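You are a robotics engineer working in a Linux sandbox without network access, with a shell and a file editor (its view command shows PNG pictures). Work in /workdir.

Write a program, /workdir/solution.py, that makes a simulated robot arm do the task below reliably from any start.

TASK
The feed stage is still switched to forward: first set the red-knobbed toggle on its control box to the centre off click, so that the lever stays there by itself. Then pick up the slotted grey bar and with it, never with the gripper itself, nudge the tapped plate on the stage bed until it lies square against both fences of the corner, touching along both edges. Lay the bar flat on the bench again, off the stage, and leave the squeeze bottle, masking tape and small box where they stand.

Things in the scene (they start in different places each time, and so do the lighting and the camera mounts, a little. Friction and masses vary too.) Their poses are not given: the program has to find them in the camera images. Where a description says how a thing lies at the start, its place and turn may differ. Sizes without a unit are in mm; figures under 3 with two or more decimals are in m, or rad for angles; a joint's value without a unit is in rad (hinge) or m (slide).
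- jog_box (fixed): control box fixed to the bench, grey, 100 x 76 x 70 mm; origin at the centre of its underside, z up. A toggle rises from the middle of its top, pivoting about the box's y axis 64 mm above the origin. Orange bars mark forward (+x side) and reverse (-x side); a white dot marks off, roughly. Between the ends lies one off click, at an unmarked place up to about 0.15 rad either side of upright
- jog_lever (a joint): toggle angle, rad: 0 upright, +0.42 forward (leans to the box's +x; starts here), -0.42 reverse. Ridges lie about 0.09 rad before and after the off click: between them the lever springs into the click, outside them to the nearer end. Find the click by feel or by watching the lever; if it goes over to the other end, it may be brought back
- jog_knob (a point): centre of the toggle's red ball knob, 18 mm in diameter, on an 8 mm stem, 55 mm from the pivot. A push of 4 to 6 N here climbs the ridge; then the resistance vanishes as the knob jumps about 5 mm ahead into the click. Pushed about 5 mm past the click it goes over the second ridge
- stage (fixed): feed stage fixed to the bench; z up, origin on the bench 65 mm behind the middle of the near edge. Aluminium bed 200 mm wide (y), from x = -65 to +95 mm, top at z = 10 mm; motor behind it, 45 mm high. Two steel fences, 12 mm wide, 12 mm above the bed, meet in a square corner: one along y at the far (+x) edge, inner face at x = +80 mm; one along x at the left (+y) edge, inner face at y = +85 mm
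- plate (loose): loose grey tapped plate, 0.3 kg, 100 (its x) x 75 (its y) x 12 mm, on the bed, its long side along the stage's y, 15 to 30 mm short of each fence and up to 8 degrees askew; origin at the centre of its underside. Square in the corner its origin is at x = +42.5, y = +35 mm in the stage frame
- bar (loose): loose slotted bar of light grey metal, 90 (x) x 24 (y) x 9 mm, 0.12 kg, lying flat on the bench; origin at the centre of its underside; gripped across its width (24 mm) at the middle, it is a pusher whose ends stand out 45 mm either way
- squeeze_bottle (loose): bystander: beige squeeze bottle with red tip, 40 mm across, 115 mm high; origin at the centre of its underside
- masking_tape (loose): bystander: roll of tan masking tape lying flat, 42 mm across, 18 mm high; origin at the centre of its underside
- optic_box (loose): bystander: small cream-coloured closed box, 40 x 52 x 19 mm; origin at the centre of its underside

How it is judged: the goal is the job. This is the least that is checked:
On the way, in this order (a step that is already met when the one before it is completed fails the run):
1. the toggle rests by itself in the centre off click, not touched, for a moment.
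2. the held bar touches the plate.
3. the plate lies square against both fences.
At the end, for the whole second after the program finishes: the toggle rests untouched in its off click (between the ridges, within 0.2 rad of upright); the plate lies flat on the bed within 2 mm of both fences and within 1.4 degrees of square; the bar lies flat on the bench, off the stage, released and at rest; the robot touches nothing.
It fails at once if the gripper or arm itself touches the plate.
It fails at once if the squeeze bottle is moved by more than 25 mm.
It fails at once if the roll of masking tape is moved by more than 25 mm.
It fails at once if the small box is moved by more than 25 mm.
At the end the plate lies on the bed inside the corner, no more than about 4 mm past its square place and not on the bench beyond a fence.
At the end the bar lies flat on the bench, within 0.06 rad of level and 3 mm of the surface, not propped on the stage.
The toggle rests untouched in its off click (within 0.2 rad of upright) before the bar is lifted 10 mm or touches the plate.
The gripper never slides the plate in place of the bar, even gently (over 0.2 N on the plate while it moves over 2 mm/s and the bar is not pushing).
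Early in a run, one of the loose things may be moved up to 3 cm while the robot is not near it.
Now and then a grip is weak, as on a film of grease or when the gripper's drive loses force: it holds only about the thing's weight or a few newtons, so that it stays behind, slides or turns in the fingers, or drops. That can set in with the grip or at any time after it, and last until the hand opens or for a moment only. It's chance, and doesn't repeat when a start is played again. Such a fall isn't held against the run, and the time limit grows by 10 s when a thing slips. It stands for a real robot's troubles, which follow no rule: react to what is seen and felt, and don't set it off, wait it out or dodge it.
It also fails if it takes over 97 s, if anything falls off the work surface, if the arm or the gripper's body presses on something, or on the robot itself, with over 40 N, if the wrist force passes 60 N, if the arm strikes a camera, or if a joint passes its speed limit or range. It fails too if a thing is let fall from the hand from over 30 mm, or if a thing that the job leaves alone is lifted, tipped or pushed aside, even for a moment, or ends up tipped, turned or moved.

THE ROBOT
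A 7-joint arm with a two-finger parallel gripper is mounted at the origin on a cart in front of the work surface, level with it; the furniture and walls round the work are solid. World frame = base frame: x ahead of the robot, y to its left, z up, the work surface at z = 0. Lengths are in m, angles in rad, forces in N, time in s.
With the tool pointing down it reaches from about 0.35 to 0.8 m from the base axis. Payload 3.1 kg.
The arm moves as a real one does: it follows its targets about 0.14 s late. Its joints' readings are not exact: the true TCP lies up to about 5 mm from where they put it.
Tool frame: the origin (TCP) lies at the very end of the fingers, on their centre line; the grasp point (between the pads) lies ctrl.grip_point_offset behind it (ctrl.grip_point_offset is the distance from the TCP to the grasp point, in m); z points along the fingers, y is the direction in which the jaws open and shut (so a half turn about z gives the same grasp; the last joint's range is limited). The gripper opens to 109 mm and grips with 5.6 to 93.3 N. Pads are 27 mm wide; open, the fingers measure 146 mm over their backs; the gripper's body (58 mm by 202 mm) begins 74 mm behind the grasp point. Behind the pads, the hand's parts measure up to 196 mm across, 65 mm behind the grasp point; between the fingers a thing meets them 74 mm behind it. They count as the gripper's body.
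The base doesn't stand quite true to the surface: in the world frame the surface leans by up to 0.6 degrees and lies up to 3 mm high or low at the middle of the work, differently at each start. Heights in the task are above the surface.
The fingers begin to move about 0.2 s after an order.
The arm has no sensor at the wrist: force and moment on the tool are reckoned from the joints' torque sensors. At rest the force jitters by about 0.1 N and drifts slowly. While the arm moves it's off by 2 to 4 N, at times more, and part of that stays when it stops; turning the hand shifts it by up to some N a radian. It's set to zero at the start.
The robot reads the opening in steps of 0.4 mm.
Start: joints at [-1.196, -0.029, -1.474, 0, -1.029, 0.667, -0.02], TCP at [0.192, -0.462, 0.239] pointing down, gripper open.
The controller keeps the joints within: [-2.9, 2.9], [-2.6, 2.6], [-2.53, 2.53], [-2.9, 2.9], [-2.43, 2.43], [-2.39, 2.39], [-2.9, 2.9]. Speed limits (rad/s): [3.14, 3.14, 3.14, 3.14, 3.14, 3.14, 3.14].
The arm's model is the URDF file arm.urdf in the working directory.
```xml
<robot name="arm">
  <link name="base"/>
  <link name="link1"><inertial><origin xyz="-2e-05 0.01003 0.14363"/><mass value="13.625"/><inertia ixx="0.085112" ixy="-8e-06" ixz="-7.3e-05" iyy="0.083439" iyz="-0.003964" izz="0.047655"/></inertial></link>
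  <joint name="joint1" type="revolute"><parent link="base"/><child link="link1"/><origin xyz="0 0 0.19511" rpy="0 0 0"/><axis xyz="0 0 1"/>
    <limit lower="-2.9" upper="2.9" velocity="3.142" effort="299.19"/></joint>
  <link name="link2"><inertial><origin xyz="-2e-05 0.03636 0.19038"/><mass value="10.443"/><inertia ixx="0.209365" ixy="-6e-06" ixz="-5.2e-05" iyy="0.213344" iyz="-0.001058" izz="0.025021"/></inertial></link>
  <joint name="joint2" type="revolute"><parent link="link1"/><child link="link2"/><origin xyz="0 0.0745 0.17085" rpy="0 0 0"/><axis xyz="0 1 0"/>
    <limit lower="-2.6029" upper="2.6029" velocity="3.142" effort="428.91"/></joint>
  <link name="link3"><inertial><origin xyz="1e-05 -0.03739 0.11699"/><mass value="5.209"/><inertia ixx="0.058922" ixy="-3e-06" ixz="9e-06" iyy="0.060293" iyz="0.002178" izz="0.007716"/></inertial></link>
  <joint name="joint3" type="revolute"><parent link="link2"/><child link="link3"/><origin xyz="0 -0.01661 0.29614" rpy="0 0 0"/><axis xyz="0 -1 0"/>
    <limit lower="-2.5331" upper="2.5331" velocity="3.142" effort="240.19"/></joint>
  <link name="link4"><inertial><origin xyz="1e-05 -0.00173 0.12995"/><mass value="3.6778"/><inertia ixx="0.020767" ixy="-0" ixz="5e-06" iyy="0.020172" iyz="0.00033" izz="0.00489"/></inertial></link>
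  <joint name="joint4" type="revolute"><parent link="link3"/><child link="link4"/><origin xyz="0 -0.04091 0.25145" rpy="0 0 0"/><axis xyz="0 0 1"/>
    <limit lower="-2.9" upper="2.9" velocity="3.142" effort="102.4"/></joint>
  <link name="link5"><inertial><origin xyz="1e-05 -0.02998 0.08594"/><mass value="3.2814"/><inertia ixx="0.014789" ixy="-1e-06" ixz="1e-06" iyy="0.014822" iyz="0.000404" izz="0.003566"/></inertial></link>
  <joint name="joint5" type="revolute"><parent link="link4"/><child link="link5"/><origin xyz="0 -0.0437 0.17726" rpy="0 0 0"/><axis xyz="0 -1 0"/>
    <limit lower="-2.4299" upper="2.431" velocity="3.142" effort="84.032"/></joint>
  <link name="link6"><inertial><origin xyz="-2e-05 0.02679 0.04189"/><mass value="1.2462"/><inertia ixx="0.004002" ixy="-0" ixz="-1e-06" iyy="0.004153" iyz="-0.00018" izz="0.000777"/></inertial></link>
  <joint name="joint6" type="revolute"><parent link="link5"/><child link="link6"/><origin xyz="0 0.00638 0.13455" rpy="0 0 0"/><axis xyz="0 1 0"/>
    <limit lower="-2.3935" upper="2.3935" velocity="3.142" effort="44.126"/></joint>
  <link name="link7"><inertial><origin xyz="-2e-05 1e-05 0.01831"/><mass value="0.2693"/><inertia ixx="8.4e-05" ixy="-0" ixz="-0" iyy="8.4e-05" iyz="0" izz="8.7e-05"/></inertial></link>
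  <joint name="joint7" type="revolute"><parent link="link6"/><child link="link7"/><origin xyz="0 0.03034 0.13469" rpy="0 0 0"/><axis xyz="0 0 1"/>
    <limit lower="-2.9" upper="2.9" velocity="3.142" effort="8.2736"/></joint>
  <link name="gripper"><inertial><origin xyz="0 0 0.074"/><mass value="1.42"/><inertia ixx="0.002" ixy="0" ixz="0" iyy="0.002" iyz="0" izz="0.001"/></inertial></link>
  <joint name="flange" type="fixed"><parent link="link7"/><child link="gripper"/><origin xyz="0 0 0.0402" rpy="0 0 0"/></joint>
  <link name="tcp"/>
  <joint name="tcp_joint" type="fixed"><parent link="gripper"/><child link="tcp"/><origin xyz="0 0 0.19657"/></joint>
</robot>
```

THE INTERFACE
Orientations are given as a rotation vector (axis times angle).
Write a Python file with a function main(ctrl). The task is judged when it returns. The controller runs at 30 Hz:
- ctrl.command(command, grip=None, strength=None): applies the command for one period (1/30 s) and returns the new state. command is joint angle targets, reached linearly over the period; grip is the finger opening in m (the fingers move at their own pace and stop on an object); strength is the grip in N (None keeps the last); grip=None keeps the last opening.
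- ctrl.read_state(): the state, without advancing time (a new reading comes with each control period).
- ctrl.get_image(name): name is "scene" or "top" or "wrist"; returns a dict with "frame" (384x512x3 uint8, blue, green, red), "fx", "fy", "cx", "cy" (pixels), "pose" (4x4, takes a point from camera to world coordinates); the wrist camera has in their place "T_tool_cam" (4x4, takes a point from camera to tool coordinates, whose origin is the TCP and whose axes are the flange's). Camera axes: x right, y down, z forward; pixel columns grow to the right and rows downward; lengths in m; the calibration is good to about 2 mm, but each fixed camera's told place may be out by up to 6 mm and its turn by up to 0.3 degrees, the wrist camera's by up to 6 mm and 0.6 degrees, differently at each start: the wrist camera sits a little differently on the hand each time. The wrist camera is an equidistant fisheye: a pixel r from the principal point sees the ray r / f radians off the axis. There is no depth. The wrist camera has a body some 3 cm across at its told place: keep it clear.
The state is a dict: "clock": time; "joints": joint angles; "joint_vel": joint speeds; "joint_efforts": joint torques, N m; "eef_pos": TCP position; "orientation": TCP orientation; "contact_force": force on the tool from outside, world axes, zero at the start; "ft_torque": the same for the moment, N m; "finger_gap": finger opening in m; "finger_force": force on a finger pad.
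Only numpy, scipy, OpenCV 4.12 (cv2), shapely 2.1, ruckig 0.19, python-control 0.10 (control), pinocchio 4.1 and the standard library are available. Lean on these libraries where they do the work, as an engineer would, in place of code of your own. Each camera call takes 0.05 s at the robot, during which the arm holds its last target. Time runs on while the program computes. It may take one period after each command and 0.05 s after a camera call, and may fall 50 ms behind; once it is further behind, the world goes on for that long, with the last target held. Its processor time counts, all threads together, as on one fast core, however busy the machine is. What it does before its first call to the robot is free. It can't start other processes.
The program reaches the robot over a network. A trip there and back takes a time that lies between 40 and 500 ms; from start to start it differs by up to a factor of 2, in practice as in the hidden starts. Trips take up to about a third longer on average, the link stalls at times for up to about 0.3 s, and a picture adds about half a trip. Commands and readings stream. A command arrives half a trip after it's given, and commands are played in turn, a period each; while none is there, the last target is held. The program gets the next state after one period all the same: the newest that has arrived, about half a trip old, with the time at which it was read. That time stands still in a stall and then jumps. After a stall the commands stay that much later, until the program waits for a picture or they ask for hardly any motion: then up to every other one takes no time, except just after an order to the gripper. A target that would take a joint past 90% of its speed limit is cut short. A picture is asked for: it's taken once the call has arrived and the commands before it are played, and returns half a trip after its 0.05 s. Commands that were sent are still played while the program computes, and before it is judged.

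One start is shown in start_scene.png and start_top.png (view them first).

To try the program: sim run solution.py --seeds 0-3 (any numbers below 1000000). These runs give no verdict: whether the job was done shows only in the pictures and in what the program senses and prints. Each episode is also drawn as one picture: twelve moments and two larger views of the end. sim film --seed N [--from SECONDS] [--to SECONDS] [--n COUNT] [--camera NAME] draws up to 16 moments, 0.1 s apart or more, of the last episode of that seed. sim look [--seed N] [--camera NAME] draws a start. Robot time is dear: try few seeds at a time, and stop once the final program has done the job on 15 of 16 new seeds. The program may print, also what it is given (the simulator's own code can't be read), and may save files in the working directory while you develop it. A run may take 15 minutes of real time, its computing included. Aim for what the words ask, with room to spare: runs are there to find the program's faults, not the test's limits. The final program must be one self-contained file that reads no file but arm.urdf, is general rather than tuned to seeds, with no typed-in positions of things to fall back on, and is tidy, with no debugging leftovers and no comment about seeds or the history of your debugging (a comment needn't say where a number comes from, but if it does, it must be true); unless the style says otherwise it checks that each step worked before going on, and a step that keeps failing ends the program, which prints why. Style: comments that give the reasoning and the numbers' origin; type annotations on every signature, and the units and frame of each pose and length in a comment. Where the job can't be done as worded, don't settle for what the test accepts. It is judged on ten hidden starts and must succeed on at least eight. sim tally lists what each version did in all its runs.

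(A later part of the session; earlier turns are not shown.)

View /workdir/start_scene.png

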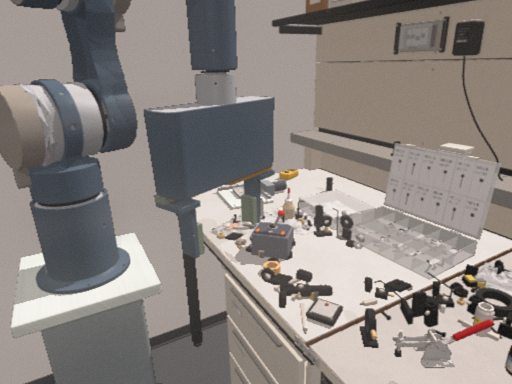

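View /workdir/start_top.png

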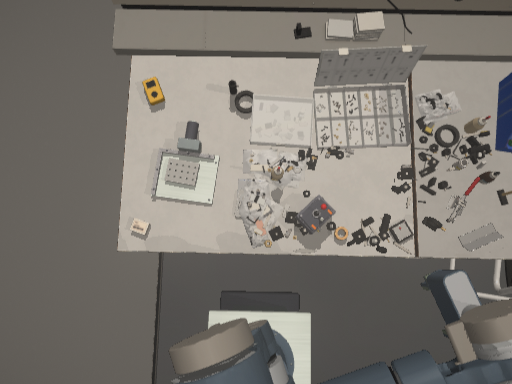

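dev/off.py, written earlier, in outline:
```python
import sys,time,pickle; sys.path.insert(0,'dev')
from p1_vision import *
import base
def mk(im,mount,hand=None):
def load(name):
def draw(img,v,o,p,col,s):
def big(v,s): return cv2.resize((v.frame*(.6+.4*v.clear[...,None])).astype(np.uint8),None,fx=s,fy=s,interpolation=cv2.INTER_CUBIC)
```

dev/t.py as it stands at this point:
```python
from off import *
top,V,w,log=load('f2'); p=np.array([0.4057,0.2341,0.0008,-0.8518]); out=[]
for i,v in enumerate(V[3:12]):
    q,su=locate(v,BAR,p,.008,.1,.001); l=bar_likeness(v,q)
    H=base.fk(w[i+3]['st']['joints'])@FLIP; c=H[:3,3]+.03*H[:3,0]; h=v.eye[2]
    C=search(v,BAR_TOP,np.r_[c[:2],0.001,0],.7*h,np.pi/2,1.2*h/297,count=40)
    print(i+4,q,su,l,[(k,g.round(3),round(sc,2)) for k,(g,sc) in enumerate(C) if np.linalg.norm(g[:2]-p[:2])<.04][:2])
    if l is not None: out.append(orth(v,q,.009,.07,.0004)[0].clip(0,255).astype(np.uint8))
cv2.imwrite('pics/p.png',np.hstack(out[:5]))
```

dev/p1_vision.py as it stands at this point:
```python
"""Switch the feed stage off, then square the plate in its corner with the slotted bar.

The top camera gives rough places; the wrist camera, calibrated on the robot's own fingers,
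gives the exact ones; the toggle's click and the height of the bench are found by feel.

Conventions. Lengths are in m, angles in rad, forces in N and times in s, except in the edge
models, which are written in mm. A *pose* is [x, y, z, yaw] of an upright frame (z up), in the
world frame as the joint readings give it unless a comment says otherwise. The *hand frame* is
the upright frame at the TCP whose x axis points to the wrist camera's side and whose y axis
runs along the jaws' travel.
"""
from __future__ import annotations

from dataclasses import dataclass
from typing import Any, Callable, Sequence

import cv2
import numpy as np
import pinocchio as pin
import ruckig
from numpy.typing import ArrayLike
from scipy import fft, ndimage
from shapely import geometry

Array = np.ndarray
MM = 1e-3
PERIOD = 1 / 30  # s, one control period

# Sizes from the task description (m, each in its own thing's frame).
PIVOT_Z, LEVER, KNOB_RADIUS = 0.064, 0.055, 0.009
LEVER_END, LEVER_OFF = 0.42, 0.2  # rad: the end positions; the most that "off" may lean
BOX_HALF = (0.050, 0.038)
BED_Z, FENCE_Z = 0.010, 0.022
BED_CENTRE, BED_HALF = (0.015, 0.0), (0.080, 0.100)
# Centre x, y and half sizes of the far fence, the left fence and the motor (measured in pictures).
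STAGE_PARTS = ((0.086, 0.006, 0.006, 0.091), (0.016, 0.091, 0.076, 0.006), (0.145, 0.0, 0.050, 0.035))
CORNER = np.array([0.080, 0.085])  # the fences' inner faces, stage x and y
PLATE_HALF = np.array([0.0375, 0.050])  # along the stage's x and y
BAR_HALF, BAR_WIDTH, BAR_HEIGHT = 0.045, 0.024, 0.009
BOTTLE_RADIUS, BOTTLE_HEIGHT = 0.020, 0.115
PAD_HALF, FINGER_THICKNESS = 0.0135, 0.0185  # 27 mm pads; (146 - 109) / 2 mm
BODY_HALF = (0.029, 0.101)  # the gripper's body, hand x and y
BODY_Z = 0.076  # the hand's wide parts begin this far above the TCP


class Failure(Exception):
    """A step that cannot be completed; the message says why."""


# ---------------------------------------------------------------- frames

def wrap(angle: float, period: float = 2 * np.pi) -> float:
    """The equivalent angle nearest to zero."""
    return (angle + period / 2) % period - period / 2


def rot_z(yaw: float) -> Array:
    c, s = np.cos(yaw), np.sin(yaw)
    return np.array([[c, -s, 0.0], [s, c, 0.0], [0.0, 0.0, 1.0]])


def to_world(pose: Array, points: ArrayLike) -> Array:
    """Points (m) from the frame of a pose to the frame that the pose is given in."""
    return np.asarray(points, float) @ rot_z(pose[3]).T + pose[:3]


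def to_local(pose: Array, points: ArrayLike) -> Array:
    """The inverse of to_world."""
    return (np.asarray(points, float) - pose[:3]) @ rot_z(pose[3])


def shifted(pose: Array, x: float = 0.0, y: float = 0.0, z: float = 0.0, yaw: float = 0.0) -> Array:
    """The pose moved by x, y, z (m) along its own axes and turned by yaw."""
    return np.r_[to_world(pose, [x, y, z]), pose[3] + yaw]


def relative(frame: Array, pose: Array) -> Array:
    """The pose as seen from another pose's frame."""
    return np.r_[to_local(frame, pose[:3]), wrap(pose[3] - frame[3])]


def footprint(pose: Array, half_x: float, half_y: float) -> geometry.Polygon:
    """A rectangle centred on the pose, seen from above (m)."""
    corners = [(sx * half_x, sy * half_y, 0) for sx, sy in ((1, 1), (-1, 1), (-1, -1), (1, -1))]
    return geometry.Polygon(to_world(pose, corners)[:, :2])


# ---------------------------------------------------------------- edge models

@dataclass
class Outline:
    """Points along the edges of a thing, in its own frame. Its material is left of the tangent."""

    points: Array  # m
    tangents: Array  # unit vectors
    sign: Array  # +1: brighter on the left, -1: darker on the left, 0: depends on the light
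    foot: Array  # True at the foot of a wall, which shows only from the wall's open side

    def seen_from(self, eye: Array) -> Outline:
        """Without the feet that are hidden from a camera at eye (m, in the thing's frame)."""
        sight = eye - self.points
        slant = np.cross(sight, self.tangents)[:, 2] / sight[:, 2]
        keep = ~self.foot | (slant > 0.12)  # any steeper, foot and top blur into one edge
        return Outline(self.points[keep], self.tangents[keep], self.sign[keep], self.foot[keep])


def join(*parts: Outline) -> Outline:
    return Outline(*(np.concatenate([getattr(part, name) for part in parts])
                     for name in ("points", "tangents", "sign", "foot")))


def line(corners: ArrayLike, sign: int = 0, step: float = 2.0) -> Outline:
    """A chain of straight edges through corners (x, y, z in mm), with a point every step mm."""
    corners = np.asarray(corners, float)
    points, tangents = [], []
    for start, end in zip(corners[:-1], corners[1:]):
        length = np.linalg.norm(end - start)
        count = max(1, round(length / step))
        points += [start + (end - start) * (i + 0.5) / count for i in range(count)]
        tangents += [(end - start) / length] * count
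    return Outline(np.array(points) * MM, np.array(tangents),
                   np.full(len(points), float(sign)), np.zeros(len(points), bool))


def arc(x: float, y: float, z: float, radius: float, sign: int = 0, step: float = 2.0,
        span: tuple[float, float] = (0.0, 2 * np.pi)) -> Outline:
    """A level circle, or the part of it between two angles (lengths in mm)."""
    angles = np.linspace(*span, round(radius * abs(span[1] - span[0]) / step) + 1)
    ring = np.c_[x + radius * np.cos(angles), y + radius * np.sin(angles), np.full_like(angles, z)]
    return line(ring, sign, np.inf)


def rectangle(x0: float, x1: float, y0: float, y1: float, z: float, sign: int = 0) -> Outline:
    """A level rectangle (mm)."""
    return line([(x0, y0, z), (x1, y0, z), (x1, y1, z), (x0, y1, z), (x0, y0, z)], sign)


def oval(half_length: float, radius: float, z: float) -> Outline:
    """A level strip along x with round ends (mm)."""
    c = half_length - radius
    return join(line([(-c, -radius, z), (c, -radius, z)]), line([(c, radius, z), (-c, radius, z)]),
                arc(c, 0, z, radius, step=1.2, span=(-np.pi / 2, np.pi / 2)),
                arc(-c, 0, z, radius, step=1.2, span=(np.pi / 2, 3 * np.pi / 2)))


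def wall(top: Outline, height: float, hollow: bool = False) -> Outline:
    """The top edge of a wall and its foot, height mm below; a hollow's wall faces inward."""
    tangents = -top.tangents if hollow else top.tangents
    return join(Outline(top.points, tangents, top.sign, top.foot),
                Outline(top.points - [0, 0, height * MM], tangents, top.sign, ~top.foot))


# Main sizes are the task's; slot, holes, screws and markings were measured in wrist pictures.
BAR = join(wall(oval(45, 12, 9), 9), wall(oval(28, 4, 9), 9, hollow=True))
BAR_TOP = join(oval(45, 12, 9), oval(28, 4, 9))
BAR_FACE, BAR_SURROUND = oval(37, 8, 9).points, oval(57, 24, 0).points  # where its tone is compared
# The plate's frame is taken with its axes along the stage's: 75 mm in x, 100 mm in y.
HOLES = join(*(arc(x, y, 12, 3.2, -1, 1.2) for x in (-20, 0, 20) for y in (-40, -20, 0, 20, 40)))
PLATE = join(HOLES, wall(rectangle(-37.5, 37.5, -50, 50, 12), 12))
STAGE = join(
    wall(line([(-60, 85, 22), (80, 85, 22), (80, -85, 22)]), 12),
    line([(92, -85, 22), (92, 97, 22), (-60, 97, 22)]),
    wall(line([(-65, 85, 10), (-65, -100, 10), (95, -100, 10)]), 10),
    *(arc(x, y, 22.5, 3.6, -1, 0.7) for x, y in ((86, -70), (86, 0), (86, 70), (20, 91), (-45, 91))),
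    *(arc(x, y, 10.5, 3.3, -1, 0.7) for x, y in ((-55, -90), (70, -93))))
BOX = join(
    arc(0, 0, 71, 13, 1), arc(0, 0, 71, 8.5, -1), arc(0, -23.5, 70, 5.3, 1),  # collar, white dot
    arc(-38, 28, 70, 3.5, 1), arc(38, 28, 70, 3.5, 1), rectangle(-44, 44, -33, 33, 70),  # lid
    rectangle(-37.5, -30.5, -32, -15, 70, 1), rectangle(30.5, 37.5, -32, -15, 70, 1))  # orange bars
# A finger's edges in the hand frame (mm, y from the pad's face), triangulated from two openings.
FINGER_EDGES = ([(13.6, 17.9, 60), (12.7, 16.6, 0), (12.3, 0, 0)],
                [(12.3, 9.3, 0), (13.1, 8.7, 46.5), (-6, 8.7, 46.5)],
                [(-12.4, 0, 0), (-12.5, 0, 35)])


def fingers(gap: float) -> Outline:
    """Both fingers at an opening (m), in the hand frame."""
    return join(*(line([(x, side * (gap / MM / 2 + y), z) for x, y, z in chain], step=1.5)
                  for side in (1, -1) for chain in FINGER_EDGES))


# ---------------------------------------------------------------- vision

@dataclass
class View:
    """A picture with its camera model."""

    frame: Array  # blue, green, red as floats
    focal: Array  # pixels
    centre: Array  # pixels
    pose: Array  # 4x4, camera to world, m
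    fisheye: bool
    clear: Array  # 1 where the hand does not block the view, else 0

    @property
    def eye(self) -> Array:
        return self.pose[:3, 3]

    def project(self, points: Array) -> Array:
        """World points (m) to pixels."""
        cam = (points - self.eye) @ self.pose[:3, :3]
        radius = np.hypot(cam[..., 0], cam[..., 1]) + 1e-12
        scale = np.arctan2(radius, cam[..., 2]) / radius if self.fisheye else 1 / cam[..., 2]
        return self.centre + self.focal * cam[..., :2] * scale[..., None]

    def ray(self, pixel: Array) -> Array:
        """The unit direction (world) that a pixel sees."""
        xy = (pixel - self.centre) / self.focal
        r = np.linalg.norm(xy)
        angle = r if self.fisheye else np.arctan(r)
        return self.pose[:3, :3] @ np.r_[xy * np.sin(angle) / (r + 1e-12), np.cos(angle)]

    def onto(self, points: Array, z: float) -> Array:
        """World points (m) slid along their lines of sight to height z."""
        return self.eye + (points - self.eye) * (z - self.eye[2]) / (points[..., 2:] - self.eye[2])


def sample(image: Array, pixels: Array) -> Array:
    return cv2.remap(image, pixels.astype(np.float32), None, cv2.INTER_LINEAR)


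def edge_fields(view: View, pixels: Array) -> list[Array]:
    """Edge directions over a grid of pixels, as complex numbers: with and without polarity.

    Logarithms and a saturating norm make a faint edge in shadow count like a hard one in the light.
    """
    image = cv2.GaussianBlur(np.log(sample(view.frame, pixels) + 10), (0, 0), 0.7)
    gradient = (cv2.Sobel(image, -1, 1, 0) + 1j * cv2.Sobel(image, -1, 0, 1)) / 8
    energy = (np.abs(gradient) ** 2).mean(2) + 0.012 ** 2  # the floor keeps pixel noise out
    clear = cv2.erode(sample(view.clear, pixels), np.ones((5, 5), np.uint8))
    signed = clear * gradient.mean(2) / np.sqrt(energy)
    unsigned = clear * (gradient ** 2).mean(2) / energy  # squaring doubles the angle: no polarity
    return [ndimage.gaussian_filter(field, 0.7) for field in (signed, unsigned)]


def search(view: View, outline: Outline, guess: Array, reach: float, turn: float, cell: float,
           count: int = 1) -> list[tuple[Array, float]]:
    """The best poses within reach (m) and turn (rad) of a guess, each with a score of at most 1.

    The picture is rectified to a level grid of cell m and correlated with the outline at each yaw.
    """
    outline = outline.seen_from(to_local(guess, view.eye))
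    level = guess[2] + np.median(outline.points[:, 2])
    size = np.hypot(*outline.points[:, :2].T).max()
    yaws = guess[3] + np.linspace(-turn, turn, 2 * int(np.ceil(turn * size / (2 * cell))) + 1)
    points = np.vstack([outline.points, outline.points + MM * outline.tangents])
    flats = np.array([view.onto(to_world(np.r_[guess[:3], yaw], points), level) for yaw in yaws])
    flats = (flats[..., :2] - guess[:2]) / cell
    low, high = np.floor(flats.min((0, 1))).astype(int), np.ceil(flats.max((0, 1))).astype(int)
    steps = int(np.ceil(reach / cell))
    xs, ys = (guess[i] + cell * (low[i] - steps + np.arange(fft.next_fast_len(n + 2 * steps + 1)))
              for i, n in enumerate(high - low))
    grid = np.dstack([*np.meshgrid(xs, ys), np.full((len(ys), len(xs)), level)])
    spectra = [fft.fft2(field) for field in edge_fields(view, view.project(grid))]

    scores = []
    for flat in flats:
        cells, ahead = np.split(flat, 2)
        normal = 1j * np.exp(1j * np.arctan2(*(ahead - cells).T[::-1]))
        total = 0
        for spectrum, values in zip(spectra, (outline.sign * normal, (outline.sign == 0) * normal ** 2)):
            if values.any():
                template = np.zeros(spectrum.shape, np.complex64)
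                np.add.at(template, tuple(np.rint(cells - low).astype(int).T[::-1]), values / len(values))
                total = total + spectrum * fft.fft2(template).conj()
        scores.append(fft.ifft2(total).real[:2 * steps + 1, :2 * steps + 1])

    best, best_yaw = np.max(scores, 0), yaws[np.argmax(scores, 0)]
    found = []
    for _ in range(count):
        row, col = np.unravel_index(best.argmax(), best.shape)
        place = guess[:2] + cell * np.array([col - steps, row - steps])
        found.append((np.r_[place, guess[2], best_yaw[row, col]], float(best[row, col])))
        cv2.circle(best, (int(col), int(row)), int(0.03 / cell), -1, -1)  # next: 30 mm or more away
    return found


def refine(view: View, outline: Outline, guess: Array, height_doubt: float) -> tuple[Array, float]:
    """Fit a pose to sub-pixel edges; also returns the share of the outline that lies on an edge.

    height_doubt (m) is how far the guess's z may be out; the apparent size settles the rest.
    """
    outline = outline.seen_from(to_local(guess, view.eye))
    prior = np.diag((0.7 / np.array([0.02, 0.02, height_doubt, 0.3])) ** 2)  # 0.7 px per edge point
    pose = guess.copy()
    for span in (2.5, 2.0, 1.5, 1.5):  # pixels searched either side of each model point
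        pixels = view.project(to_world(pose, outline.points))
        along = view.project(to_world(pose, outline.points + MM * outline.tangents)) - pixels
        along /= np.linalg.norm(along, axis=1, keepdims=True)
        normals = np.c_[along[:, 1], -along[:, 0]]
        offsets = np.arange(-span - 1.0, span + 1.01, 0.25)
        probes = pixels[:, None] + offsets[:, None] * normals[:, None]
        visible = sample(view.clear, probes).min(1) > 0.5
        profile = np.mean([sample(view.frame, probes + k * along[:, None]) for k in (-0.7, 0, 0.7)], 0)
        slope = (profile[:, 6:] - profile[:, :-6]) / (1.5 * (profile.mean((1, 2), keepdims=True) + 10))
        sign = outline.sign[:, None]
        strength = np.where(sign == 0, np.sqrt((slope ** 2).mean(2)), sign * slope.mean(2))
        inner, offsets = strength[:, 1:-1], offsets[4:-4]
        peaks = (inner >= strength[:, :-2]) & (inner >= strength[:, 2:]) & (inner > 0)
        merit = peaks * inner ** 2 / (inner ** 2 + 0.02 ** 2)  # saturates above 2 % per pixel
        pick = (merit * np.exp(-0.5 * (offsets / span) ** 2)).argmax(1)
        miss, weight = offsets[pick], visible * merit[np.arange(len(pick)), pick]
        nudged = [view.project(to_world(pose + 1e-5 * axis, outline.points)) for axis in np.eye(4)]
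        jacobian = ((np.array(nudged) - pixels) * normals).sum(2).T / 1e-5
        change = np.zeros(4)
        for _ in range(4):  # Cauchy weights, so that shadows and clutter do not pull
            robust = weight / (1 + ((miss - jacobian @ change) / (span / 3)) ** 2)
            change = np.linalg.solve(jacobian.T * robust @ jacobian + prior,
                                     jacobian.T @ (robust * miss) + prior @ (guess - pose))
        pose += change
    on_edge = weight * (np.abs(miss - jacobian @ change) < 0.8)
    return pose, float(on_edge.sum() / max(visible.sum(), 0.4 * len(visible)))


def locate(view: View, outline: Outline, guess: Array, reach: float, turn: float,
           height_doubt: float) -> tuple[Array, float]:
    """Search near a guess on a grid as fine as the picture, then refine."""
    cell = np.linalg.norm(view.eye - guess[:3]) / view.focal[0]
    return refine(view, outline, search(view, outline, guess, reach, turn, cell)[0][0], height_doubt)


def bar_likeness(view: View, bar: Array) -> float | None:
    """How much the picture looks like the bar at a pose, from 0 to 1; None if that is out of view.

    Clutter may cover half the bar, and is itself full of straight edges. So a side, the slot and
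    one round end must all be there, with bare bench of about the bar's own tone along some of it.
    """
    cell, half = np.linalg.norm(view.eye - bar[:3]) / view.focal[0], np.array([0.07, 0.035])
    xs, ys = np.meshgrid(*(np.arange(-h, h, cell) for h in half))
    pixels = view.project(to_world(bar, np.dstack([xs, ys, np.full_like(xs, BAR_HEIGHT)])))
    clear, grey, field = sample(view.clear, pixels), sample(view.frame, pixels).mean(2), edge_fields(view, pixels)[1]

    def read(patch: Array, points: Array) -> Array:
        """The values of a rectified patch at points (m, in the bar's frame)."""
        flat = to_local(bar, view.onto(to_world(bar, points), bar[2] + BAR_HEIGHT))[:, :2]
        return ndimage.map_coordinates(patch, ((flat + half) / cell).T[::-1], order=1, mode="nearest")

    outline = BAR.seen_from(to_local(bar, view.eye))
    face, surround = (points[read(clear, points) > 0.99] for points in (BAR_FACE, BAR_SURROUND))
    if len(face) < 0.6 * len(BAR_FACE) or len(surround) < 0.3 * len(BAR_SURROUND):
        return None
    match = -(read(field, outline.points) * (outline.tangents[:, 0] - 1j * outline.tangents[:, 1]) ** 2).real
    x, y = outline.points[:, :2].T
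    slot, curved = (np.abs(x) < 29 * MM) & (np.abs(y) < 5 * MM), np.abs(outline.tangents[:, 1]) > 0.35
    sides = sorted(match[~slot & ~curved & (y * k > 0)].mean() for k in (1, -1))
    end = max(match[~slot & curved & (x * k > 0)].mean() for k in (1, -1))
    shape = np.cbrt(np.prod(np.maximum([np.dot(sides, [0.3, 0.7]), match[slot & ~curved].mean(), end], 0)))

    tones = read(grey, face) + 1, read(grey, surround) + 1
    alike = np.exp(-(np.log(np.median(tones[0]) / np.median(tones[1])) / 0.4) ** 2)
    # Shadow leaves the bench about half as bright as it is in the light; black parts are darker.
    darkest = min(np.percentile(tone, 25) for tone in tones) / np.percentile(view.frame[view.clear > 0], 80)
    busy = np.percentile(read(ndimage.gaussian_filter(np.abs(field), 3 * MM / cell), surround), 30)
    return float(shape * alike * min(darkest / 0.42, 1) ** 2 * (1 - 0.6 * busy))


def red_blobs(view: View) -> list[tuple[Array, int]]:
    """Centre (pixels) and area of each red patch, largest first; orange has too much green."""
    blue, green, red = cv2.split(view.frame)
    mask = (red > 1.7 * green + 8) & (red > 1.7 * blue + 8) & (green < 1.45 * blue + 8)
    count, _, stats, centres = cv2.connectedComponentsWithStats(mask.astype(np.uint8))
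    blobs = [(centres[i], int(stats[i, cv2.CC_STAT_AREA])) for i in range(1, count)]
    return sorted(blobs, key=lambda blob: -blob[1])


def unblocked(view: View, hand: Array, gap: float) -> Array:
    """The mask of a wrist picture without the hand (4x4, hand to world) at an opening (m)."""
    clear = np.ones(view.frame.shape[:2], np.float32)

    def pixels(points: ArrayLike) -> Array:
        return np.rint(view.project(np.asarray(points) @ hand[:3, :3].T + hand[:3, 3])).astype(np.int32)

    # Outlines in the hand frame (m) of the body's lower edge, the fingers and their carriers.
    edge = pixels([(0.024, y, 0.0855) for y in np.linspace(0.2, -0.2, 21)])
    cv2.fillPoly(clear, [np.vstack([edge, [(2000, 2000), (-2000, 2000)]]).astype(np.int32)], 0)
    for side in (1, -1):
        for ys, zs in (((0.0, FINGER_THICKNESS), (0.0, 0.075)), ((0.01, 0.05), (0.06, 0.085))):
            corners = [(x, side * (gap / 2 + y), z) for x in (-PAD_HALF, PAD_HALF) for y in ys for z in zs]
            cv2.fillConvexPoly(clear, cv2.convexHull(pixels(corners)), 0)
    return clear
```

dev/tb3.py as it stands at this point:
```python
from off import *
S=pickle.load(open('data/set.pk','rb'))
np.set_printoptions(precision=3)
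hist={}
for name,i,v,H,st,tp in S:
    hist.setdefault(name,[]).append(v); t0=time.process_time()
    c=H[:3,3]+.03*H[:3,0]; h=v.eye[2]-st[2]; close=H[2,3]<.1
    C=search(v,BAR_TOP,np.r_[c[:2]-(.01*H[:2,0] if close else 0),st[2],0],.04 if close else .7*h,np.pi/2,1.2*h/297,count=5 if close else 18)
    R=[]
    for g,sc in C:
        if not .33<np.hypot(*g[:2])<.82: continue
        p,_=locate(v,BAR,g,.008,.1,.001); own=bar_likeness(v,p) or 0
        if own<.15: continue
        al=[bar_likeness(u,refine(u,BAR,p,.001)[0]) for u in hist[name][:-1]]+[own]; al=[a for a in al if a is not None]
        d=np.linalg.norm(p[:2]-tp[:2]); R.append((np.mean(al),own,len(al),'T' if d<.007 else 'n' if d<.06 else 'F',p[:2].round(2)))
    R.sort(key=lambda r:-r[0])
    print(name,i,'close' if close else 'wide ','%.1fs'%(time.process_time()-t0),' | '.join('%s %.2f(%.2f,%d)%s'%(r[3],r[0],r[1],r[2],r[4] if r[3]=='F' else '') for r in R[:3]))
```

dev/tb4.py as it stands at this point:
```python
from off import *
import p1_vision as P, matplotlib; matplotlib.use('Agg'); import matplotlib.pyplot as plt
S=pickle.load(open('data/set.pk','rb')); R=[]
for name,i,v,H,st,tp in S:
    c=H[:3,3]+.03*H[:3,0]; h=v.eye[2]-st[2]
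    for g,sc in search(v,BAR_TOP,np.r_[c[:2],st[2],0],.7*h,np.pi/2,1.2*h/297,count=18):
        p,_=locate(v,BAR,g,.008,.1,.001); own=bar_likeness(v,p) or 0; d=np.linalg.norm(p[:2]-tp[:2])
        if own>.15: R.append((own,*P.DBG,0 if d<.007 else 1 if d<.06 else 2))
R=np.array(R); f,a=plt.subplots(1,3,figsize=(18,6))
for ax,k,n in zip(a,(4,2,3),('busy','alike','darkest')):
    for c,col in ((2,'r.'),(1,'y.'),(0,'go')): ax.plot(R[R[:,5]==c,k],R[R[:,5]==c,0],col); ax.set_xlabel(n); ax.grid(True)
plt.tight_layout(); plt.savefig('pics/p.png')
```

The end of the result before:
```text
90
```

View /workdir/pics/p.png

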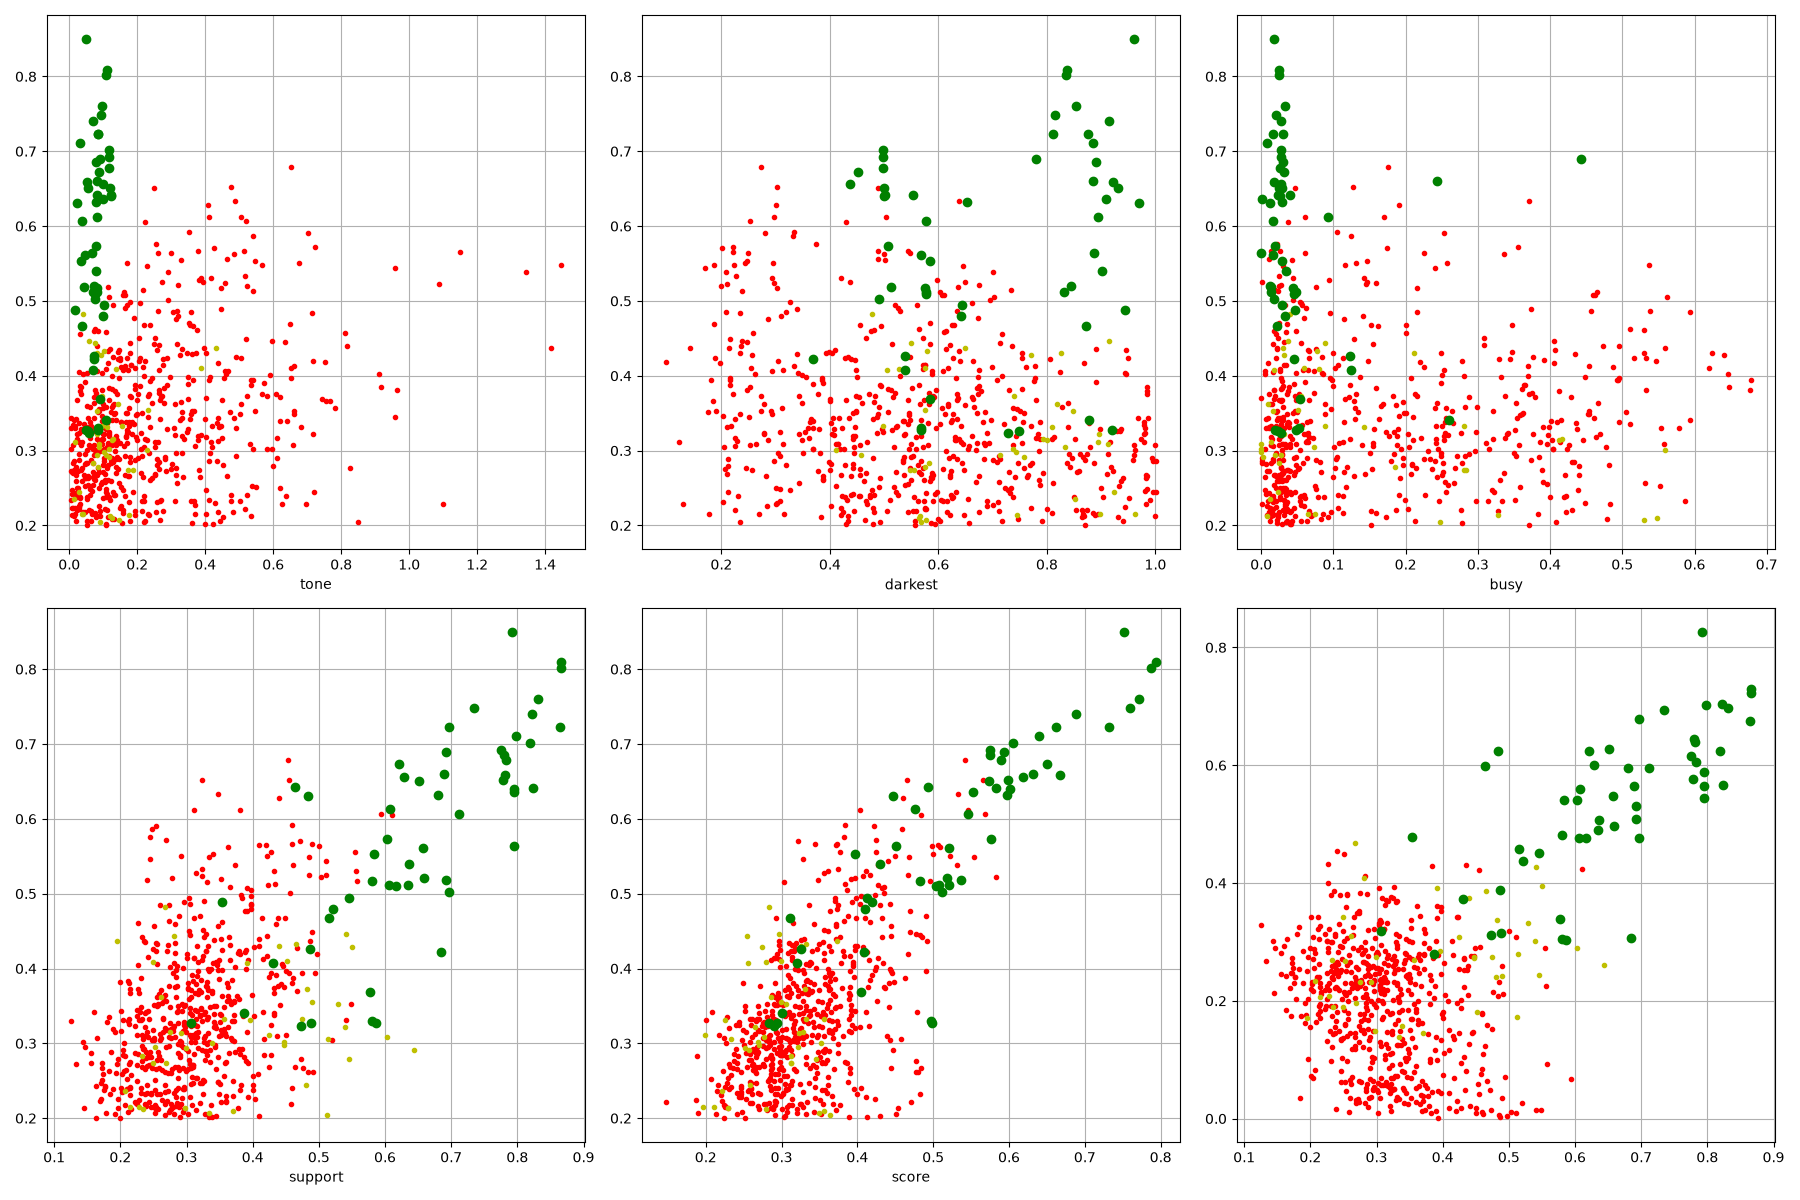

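```bash
cd /workdir; python - <<'E'
def rep(a,b):
    global s
    assert s.count(a)==1,a
    s=s.replace(a,b)
def between(a,b,new):
    global s
    i=s.index(a); j=s.index(b,i); s=s[:i]+new+s[j:]
s=open('dev/p1_vision.py').read()
rep("BAR_FACE, BAR_SURROUND = oval(37, 8, 9).points, oval(57, 24, 0).points  # where its tone is compared\n","BAR_RIM = oval(45, 12, 9)\n")
between("def bar_likeness(","def red_blobs(",'''def bar_likeness(view: View, bar: Array, support: float) -> float | None:
    """How much a fitted pose looks like the bar, from 0 to 1; None if it is out of view.

    Clutter may cover half the bar, and is itself full of straight edges. So a side, the slot and
    one round end must all be there, with bare bench of about the bar's own tone along some of it.
    """
    cell, half = np.linalg.norm(view.eye - bar[:3]) / view.focal[0], np.array([0.07, 0.035])
    xs, ys = np.meshgrid(*(np.arange(-h, h, cell) for h in half))
    pixels = view.project(to_world(bar, np.dstack([xs, ys, np.full_like(xs, BAR_HEIGHT)])))
    clear, grey = sample(view.clear, pixels), sample(view.frame, pixels).mean(2) + 1
    _, field = edge_fields(view, pixels)

    def read(patch: Array, points: Array) -> Array:
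        """The values of a rectified patch at points (m, in the bar's frame)."""
        flat = to_local(bar, view.onto(to_world(bar, points), bar[2] + BAR_HEIGHT))[:, :2]
        return ndimage.map_coordinates(patch, ((flat + half) / cell).T[::-1], order=1, mode="nearest")

    # Pairs of points just inside the rim and on the bench beyond it, clear of any wall in view.
    eye, outward = to_local(bar, view.eye), np.cross(BAR_RIM.tangents, [0, 0, 1])
    inside, outside = BAR_RIM.points - 4 * MM * outward, BAR_RIM.points + 8 * MM * outward
    outside[((eye - outside) * outward).sum(1) > 0, 2] = 0.0
    seen = (read(clear, inside) > 0.99) & (read(clear, outside) > 0.99)
    if seen.mean() < 0.5:
        return None
    tones = np.array([read(grey, inside[seen]), read(grey, outside[seen])])
    contrast = np.median(np.abs(np.log(tones[0] / tones[1])))  # pairwise, so that shadows cancel
    # Shadow leaves the bench about half as bright as it is in the light; black parts are darker.
    darkest = np.percentile(tones, 25, axis=1).min() / np.percentile(view.frame[view.clear > 0], 80)
    edginess = ndimage.gaussian_filter(np.abs(field), 3 * MM / cell)
    busy = np.percentile(read(edginess, outside + 4 * MM * outward), 30)

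    outline = BAR.seen_from(eye)
    direction = outline.tangents[:, 0] + 1j * outline.tangents[:, 1]
    match = -(read(field, outline.points) * direction.conj() ** 2).real
    x, y = outline.points[:, :2].T
    slot, curved = (np.abs(x) < 29 * MM) & (np.abs(y) < 5 * MM), np.abs(direction.imag) > 0.35
    sides = sorted(match[~slot & ~curved & (y * k > 0)].mean() for k in (1, -1))
    end = max(match[~slot & curved & (x * k > 0)].mean() for k in (1, -1))
    shape = np.cbrt(np.prod(np.maximum([np.dot(sides, [0.3, 0.7]), match[slot & ~curved].mean(), end], 0)))
    plausible = min(darkest / 0.4, 1) ** 2 * (1 - 0.5 * busy) / (1 + (contrast / 0.3) ** 4)
    return float(np.sqrt(shape * support) * plausible)


''')
open('dev/p1_vision.py','w').write(s)
s=open('dev/tb3.py').read()
rep("p,_=locate(v,BAR,g,.008,.1,.001); own=bar_likeness(v,p) or 0","p,su=locate(v,BAR,g,.008,.1,.001); own=bar_likeness(v,p,su) or 0")
rep("bar_likeness(u,refine(u,BAR,p,.001)[0])","bar_likeness(u,*refine(u,BAR,p,.001))")
rep("hist[name][:-1]]","hist[name][:-1][:3]]")
open('dev/tb3.py','w').write(s)
E
python dev/tb3.py; cat > dev/t.py <<'E'
from off import *
top,V,w,log=load('f7'); p=np.array([0.5473,0.2684,0.0096,0.0498])
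for i,v in enumerate(V):
    if 31<w[i]['st']['clock']<37: q,su=locate(v,BAR,p,.008,.1,.001); print(q,su,bar_likeness(v,q,su))
E
python dev/t.py
```

```text
f2 3 wide  0.4s F 0.32(0.32,1)[0.53 0.23] | F 0.28(0.28,1)[0.57 0.22] | F 0.28(0.28,1)[0.52 0.06]
f2 4 wide  0.5s T 0.73(0.73,1) | F 0.30(0.30,1)[0.36 0.36] | F 0.28(0.35,2)[0.55 0.23]
f2 5 wide  0.5s T 0.70(0.69,2) | F 0.28(0.26,3)[0.55 0.23] | F 0.25(0.28,3)[0.57 0.32]
f2 6 close 0.2s F 0.31(0.33,4)[0.55 0.23] | F 0.09(0.22,4)[0.55 0.21]
f2 8 close 0.2s F 0.31(0.34,4)[0.55 0.23] | F 0.07(0.26,4)[0.55 0.2 ]
f2 9 close 0.2s T 0.60(0.57,3) | n 0.31(0.39,4) | n 0.14(0.20,3)
f2 10 wide  0.7s T 0.71(0.71,3) | F 0.30(0.34,4)[0.55 0.23] | F 0.29(0.30,4)[0.52 0.06]
f2 11 wide  0.7s T 0.70(0.70,3) | F 0.28(0.28,4)[0.52 0.06] | F 0.28(0.26,4)[0.55 0.23]
f2 12 close 0.3s F 0.23(0.26,4)[0.52 0.06] | F 0.14(0.17,4)[0.5  0.04] | F 0.12(0.19,4)[0.54 0.07]
f2 14 close 0.3s F 0.22(0.27,4)[0.52 0.06] | F 0.14(0.18,4)[0.5  0.04] | F 0.11(0.15,4)[0.53 0.03]
f2 15 wide  0.7s T 0.71(0.71,3) | F 0.30(0.35,4)[0.55 0.23] | F 0.28(0.29,4)[0.52 0.06]
f2 16 wide  0.6s T 0.70(0.69,3) | F 0.29(0.27,4)[0.55 0.23] | F 0.25(0.27,4)[0.57 0.32]
f2 17 close 0.2s F 0.26(0.24,4)[0.57 0.32] | F 0.21(0.31,4)[0.56 0.29]
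f7 3 wide  0.4s T 0.78(0.78,1) | n 0.47(0.47,1) | n 0.42(0.42,1)
f7 4 close 0.2s T 0.60(0.43,2) | n 0.37(0.29,2) | n 0.18(0.27,2)
f9 3 wide  0.5s T 0.77(0.77,1) | n 0.49(0.49,1) | F 0.33(0.33,1)[0.39 0.35]
f9 4 close 0.2s T 0.52(0.66,2) | n 0.22(0.20,2) | n 0.18(0.36,2)
e37 3 wide  0.4s T 0.42(0.42,1) | n 0.37(0.37,1) | F 0.19(0.19,1)[0.38 0.45]
e37 4 wide  0.5s T 0.45(0.55,2) | n 0.45(0.43,2) | F 0.33(0.33,1)[0.29 0.2 ]
e37 5 close 0.2s T 0.36(0.39,3) | n 0.23(0.20,3) | n 0.14(0.18,3)
e43 3 wide  0.4s n 0.36(0.36,1) | F 0.36(0.36,1)[0.53 0.17] | F 0.31(0.31,1)[0.53 0.14]
e43 4 wide  0.5s F 0.30(0.33,2)[0.54 0.14] | F 0.28(0.28,1)[0.39 0.03] | F 0.28(0.29,2)[ 0.44 -0.04]
e43 5 close 0.2s T 0.40(0.40,3) | n 0.11(0.22,2)
e73 3 wide  0.4s F 0.24(0.24,1)[0.44 0.09] | F 0.17(0.17,1)[0.52 0.34] | F 0.17(0.17,1)[0.53 0.25]
e73 4 wide  0.5s T 0.30(0.31,2) | F 0.26(0.27,2)[0.41 0.02] | F 0.24(0.20,2)[0.42 0.05]
e73 5 close 0.2s F 0.13(0.27,2)[0.37 0.37]
e73 6 wide  0.7s F 0.23(0.27,3)[0.43 0.05] | F 0.23(0.23,4)[0.53 0.25] | F 0.19(0.21,3)[0.34 0.41]
e73 7 wide  0.5s n 0.26(0.32,3) | n 0.18(0.25,3) | F 0.08(0.22,3)[0.56 0.14]
e73 8 wide  0.8s F 0.26(0.25,3)[0.41 0.02] | F 0.26(0.34,4)[0.53 0.25] | F 0.26(0.26,1)[ 0.4  -0.21]
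e73 9 wide  0.5s F 0.25(0.25,1)[ 0.72 -0.18] | F 0.25(0.25,1)[ 0.52 -0.25] | F 0.18(0.18,1)[ 0.78 -0.18]
e73 10 close 0.2s F 0.34(0.34,1)[ 0.74 -0.17] | F 0.26(0.26,1)[ 0.7  -0.17] | F 0.18(0.18,1)[ 0.68 -0.19]
e73 11 wide  0.5s F 0.26(0.26,1)[ 0.54 -0.24] | F 0.23(0.23,1)[ 0.35 -0.45] | F 0.18(0.16,2)[ 0.34 -0.12]
e73 12 wide  0.4s F 0.23(0.23,1)[ 0.54 -0.54]
e73 13 wide  0.5s F 0.27(0.27,1)[ 0.67 -0.07] | F 0.22(0.22,1)[ 0.59 -0.3 ]
b0 3 wide  0.5s T 0.70(0.70,1) | n 0.43(0.43,1) | F 0.29(0.29,1)[0.46 0.41]
b0 4 close 0.2s T 0.64(0.59,2) | n 0.16(0.32,2) | n 0.09(0.19,2)
b3 3 wide  0.4s T 0.63(0.63,1) | F 0.28(0.28,1)[ 0.51 -0.02] | F 0.25(0.25,1)[0.54 0.07]
b3 4 close 0.2s T 0.62(0.63,2) | n 0.33(0.29,2) | n 0.09(0.18,2)
c1 3 wide  0.4s T 0.59(0.59,1) | F 0.30(0.30,1)[ 0.51 -0.01] | F 0.30(0.30,1)[0.76 0.02]
c1 4 wide  0.5s T 0.43(0.31,2) | F 0.29(0.33,2)[0.42 0.37] | F 0.27(0.31,2)[ 0.62 -0.07]
c1 5 close 0.2s T 0.50(0.55,3) | n 0.23(0.33,3)
c5 3 wide  0.4s F 0.34(0.34,1)[0.39 0.03] | F 0.30(0.30,1)[ 0.43 -0.02] | F 0.29(0.29,1)[0.49 0.1 ]
c5 4 wide  0.5s T 0.81(0.81,1) | F 0.32(0.32,2)[0.39 0.03] | F 0.27(0.30,2)[0.49 0.04]
c5 5 close 0.2s T 0.70(0.58,2) | n 0.33(0.35,2) | n 0.19(0.18,2)
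c12 3 wide  0.4s T 0.72(0.72,1) | n 0.41(0.41,1) | n 0.39(0.39,1)
c12 4 close 0.2s T 0.62(0.51,2) | n 0.28(0.31,2) | n 0.11(0.21,2)
c20 3 wide  0.4s T 0.73(0.73,1) | F 0.35(0.35,1)[0.45 0.41] | F 0.31(0.31,1)[0.53 0.06]
c20 4 close 0.2s T 0.71(0.70,2) | n 0.37(0.36,2) | n 0.17(0.22,2)
d36 3 wide  0.4s T 0.71(0.71,1) | F 0.31(0.31,1)[ 0.62 -0.06] | F 0.30(0.30,1)[ 0.43 -0.02]
d36 4 close 0.2s T 0.54(0.60,2) | n 0.12(0.24,2)
d37 3 wide  0.4s T 0.42(0.42,1) | n 0.31(0.31,1) | F 0.18(0.18,1)[0.38 0.45]
d37 4 wide  0.5s T 0.46(0.54,2) | F 0.33(0.33,1)[0.29 0.2 ] | n 0.33(0.32,2)
d37 5 close 0.2s T 0.35(0.39,3) | n 0.24(0.18,3) | n 0.14(0.19,3)
d37 6 wide  0.5s T 0.35(0.45,4) | F 0.26(0.26,2)[0.34 0.4 ] | n 0.21(0.35,4)
d37 7 close 0.1s F 0.06(0.17,3)[0.29 0.21]
d37 9 close 0.1s 
d37 10 wide  0.7s T 0.40(0.53,4) | n 0.31(0.38,4) | F 0.26(0.27,2)[0.34 0.4 ]
d37 11 close 0.1s F 0.07(0.16,3)[0.29 0.21]
d43 3 wide  0.5s n 0.36(0.36,1) | F 0.34(0.34,1)[0.53 0.17] | F 0.31(0.31,1)[0.53 0.14]
d43 4 wide  0.5s F 0.30(0.30,1)[0.39 0.03] | F 0.29(0.33,2)[0.54 0.14] | F 0.28(0.27,2)[ 0.43 -0.02]
d43 5 close 0.2s F 0.29(0.29,1)[0.77 0.04] | F 0.18(0.25,2)[0.72 0.05] | F 0.18(0.31,2)[0.74 0.03]
d43 6 wide  0.6s T 0.39(0.64,3) | F 0.26(0.20,3)[0.54 0.14] | n 0.22(0.41,3)
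d43 7 close 0.2s T 0.30(0.40,3) | n 0.10(0.20,2)
d43 8 wide  0.6s F 0.26(0.25,3)[0.54 0.14] | F 0.24(0.26,2)[0.41 0.02] | F 0.24(0.19,3)[ 0.44 -0.04]
d43 9 wide  0.6s F 0.28(0.46,2)[ 0.4  -0.19] | F 0.19(0.24,2)[0.68 0.01] | F 0.18(0.36,2)[ 0.39 -0.24]
d43 10 wide  0.4s F 0.25(0.22,3)[0.54 0.08] | F 0.21(0.21,1)[0.75 0.3 ] | F 0.11(0.22,2)[0.66 0.44]
d43 11 close 0.2s F 0.15(0.29,2)[ 0.34 -0.14] | F 0.10(0.20,2)[ 0.34 -0.17]
d43 12 wide  0.6s F 0.16(0.29,3)[0.53 0.14] | F 0.16(0.32,3)[0.73 0.03] | F 0.16(0.32,2)[ 0.67 -0.04]
d43 13 close 0.2s F 0.21(0.25,3)[0.58 0.06] | F 0.16(0.27,3)[0.56 0.15] | F 0.13(0.17,2)[0.62 0.1 ]
d43 14 wide  0.5s F 0.22(0.22,1)[ 0.35 -0.45] | F 0.18(0.18,2)[ 0.34 -0.15]
d43 15 wide  0.5s F 0.41(0.41,1)[ 0.54 -0.55] | F 0.21(0.21,1)[ 0.37 -0.5 ] | F 0.20(0.20,1)[ 0.45 -0.62]
d56 3 wide  0.4s T 0.67(0.67,1) | F 0.38(0.38,1)[0.73 0.02] | F 0.36(0.36,1)[0.43 0.4 ]
d56 4 close 0.2s T 0.65(0.63,2) | n 0.19(0.19,1) | n 0.14(0.28,2)
d61 3 wide  0.4s F 0.35(0.35,1)[0.73 0.02] | F 0.32(0.32,1)[0.43 0.41] | F 0.28(0.28,1)[0.54 0.07]
d61 4 close 0.2s T 0.50(0.50,1) | n 0.22(0.28,2) | n 0.12(0.24,2)
d73 3 wide  0.4s F 0.17(0.17,1)[0.52 0.34] | F 0.16(0.16,1)[0.53 0.25]
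d73 4 wide  0.5s F 0.30(0.31,2)[0.53 0.04] | F 0.29(0.30,2)[0.41 0.02] | F 0.25(0.26,2)[0.53 0.25]
d73 5 close 0.1s F 0.48(0.48,1)[0.26 0.21]
a24 5 wide  0.4s T 0.78(0.78,1) | n 0.42(0.42,1) | n 0.30(0.30,1)
a24 6 close 0.1s F 0.12(0.23,2)[0.48 0.34] | F 0.08(0.17,2)[0.48 0.3 ]
a24 7 wide  0.5s T 0.79(0.75,3) | n 0.30(0.34,3) | F 0.29(0.29,1)[0.39 0.4 ]
a25 5 wide  0.4s T 0.60(0.60,1) | F 0.37(0.37,1)[0.58 0.14] | F 0.35(0.35,1)[0.73 0.02]
a25 6 close 0.2s F 0.18(0.17,2)[0.61 0.2 ] | F 0.13(0.19,2)[0.59 0.23] | F 0.12(0.18,2)[0.59 0.18]
a25 7 wide  0.6s T 0.57(0.54,2) | F 0.33(0.33,1)[0.4  0.32] | F 0.33(0.33,1)[0.46 0.  ]
a1 5 wide  0.4s T 0.58(0.58,1) | F 0.29(0.29,1)[ 0.61 -0.07] | F 0.27(0.27,1)[ 0.57 -0.07]
a1 6 close 0.1s F 0.17(0.23,2)[0.58 0.18] | F 0.14(0.28,2)[0.58 0.21] | F 0.12(0.19,2)[0.57 0.25]
a1 7 wide  0.7s T 0.48(0.41,2) | n 0.33(0.24,2) | F 0.30(0.30,1)[0.46 0.  ]
a12 5 wide  0.4s F 0.29(0.29,1)[0.46 0.  ] | F 0.24(0.24,1)[ 0.55 -0.  ] | F 0.20(0.20,1)[0.59 0.29]
a12 6 close 0.1s 
a12 7 wide  0.5s T 0.55(0.55,1) | F 0.31(0.31,1)[0.39 0.03] | F 0.26(0.26,1)[0.41 0.01]
[0.5466 0.2688 0.0077 0.0678] 0.5468339927870718 0.5470219042590371
[0.5467 0.2685 0.0077 0.0561] 0.6496800029585025 0.5311150112122955
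```

```bash
cd /workdir; cat > dev/t.py <<'E'
from off import *
import p1_vision as P
src=open('dev/p1_vision.py').read().replace("    return float(np.sqrt(shape * support)","    print('      shape %.2f sup %.2f dark %.2f busy %.2f con %.2f seen %.2f'%(shape,support,darkest,busy,contrast,seen.mean()),np.round(sides,2),round(end,2))\n    return float(np.sqrt(shape * support)")
import types; m=types.ModuleType('m'); sys.modules['m']=m; exec(src,m.__dict__)
S=pickle.load(open('data/set.pk','rb')); out=[]
for name,i,v,H,st,tp in S:
    if name in('e43','d43') and i<8 or name in ('e37','f9'):
        p,su=locate(v,BAR,tp,.004,.1,.001); print(name,i,p,m.bar_likeness(v,p,su))
        c=H[:3,3]+.03*H[:3,0]; h=v.eye[2]-st[2]
        print('      rank',[(k,g.round(3)) for k,(g,sc) in enumerate(search(v,BAR_TOP,np.r_[c[:2],st[2],0],.7*h,np.pi/2,1.2*h/297,count=40)) if np.linalg.norm(g[:2]-tp[:2])<.03])
E
python dev/t.py
```

```text
      shape 0.74 sup 0.83 dark 0.92 busy 0.02 con 0.07 seen 1.00 [0.71 0.95] 0.65
f9 3 [ 0.5666  0.1517  0.0008 -0.2734] 0.7744741409012624
      rank [(0, array([ 0.568,  0.149, -0.001, -0.242])), (4, array([ 0.541,  0.163, -0.001, -0.242])), (17, array([ 0.569,  0.18 , -0.001, -0.302]))]
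      shape 0.60 sup 0.72 dark 0.58 busy 0.02 con 0.04 seen 1.00 [0.37 0.61] 0.71
f9 4 [ 0.5658  0.1543 -0.0003 -0.2677] 0.6505666670288641
      rank [(0, array([ 0.566,  0.155, -0.001, -0.248]))]
      shape 0.55 sup 0.44 dark 0.55 busy 0.05 con 0.12 seen 1.00 [0.35 0.8 ] 0.4
e37 3 [ 0.4127  0.0436 -0.0019  0.5546] 0.4648080841710532
      rank [(0, array([ 0.415,  0.052, -0.002,  0.503])), (5, array([ 0.391,  0.033, -0.002,  0.503])), (23, array([ 0.439,  0.033, -0.002,  1.319]))]
      shape 0.51 sup 0.61 dark 0.58 busy 0.04 con 0.08 seen 1.00 [0.06 0.87] 0.41
e37 4 [ 0.416   0.0435 -0.0022  0.4767] 0.5458962431591089
      rank [(0, array([ 0.416,  0.05 , -0.002,  0.44 ]))]
      shape 0.33 sup 0.49 dark 0.75 busy 0.02 con 0.05 seen 0.94 [-0.03  0.47] 0.24
e37 5 [ 0.4141  0.0477 -0.0018  0.4648] 0.3935765761992767
      rank [(7, array([ 0.414,  0.048, -0.002,  0.496]))]
      shape 0.00 sup 0.45 dark 0.80 busy 0.00 con 0.07 seen 0.57 [0.03 0.36] 0.0
e43 3 [ 0.4374  0.0745  0.0044 -1.0467] 0.0
      rank [(13, array([ 0.448,  0.068,  0.004, -1.148]))]
      shape 0.50 sup 0.54 dark 0.64 busy 0.02 con 0.10 seen 1.00 [0.58 0.6 ] 0.46
e43 4 [ 0.4347  0.0779  0.004  -1.0534] 0.5038910345449341
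      rank [(1, array([ 0.435,  0.079,  0.004, -1.087])), (23, array([ 0.422,  0.106,  0.004, -1.027]))]
      shape 0.43 sup 0.49 dark 0.54 busy 0.11 con 0.07 seen 1.00 [0.31 0.4 ] 0.6
e43 5 [ 0.4337  0.0799  0.0047 -1.0293] 0.4322256081086893
      rank [(5, array([ 0.435,  0.08 ,  0.004, -1.075]))]
      shape 0.11 sup 0.48 dark 0.79 busy 0.00 con 0.06 seen 0.56 [0.04 0.36] 0.02
d43 3 [ 0.4371  0.0752  0.0045 -1.0427] 0.23265408873509966
      rank [(14, array([ 0.448,  0.07 ,  0.004, -1.148]))]
      shape 0.48 sup 0.51 dark 0.64 busy 0.03 con 0.10 seen 1.00 [0.56 0.59] 0.49
d43 4 [ 0.4347  0.0781  0.004  -1.0585] 0.4810202201890961
      rank [(1, array([ 0.435,  0.081,  0.004, -1.087]))]
d43 5 [ 0.4298  0.0752  0.0044 -1.15  ] None
      rank []
      shape 0.65 sup 0.65 dark 0.93 busy 0.03 con 0.06 seen 1.00 [0.38 0.75] 0.65
d43 6 [ 0.4342  0.0784  0.0046 -1.0494] 0.6416823726574833
      rank [(0, array([ 0.436,  0.086,  0.004, -1.027])), (1, array([ 0.452,  0.06 ,  0.004, -1.087]))]
      shape 0.43 sup 0.48 dark 0.54 busy 0.14 con 0.07 seen 1.00 [0.32 0.41] 0.63
d43 7 [ 0.4341  0.0801  0.0047 -1.0567] 0.4169385713225708
      rank [(4, array([ 0.434,  0.08 ,  0.004, -1.075]))]
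```

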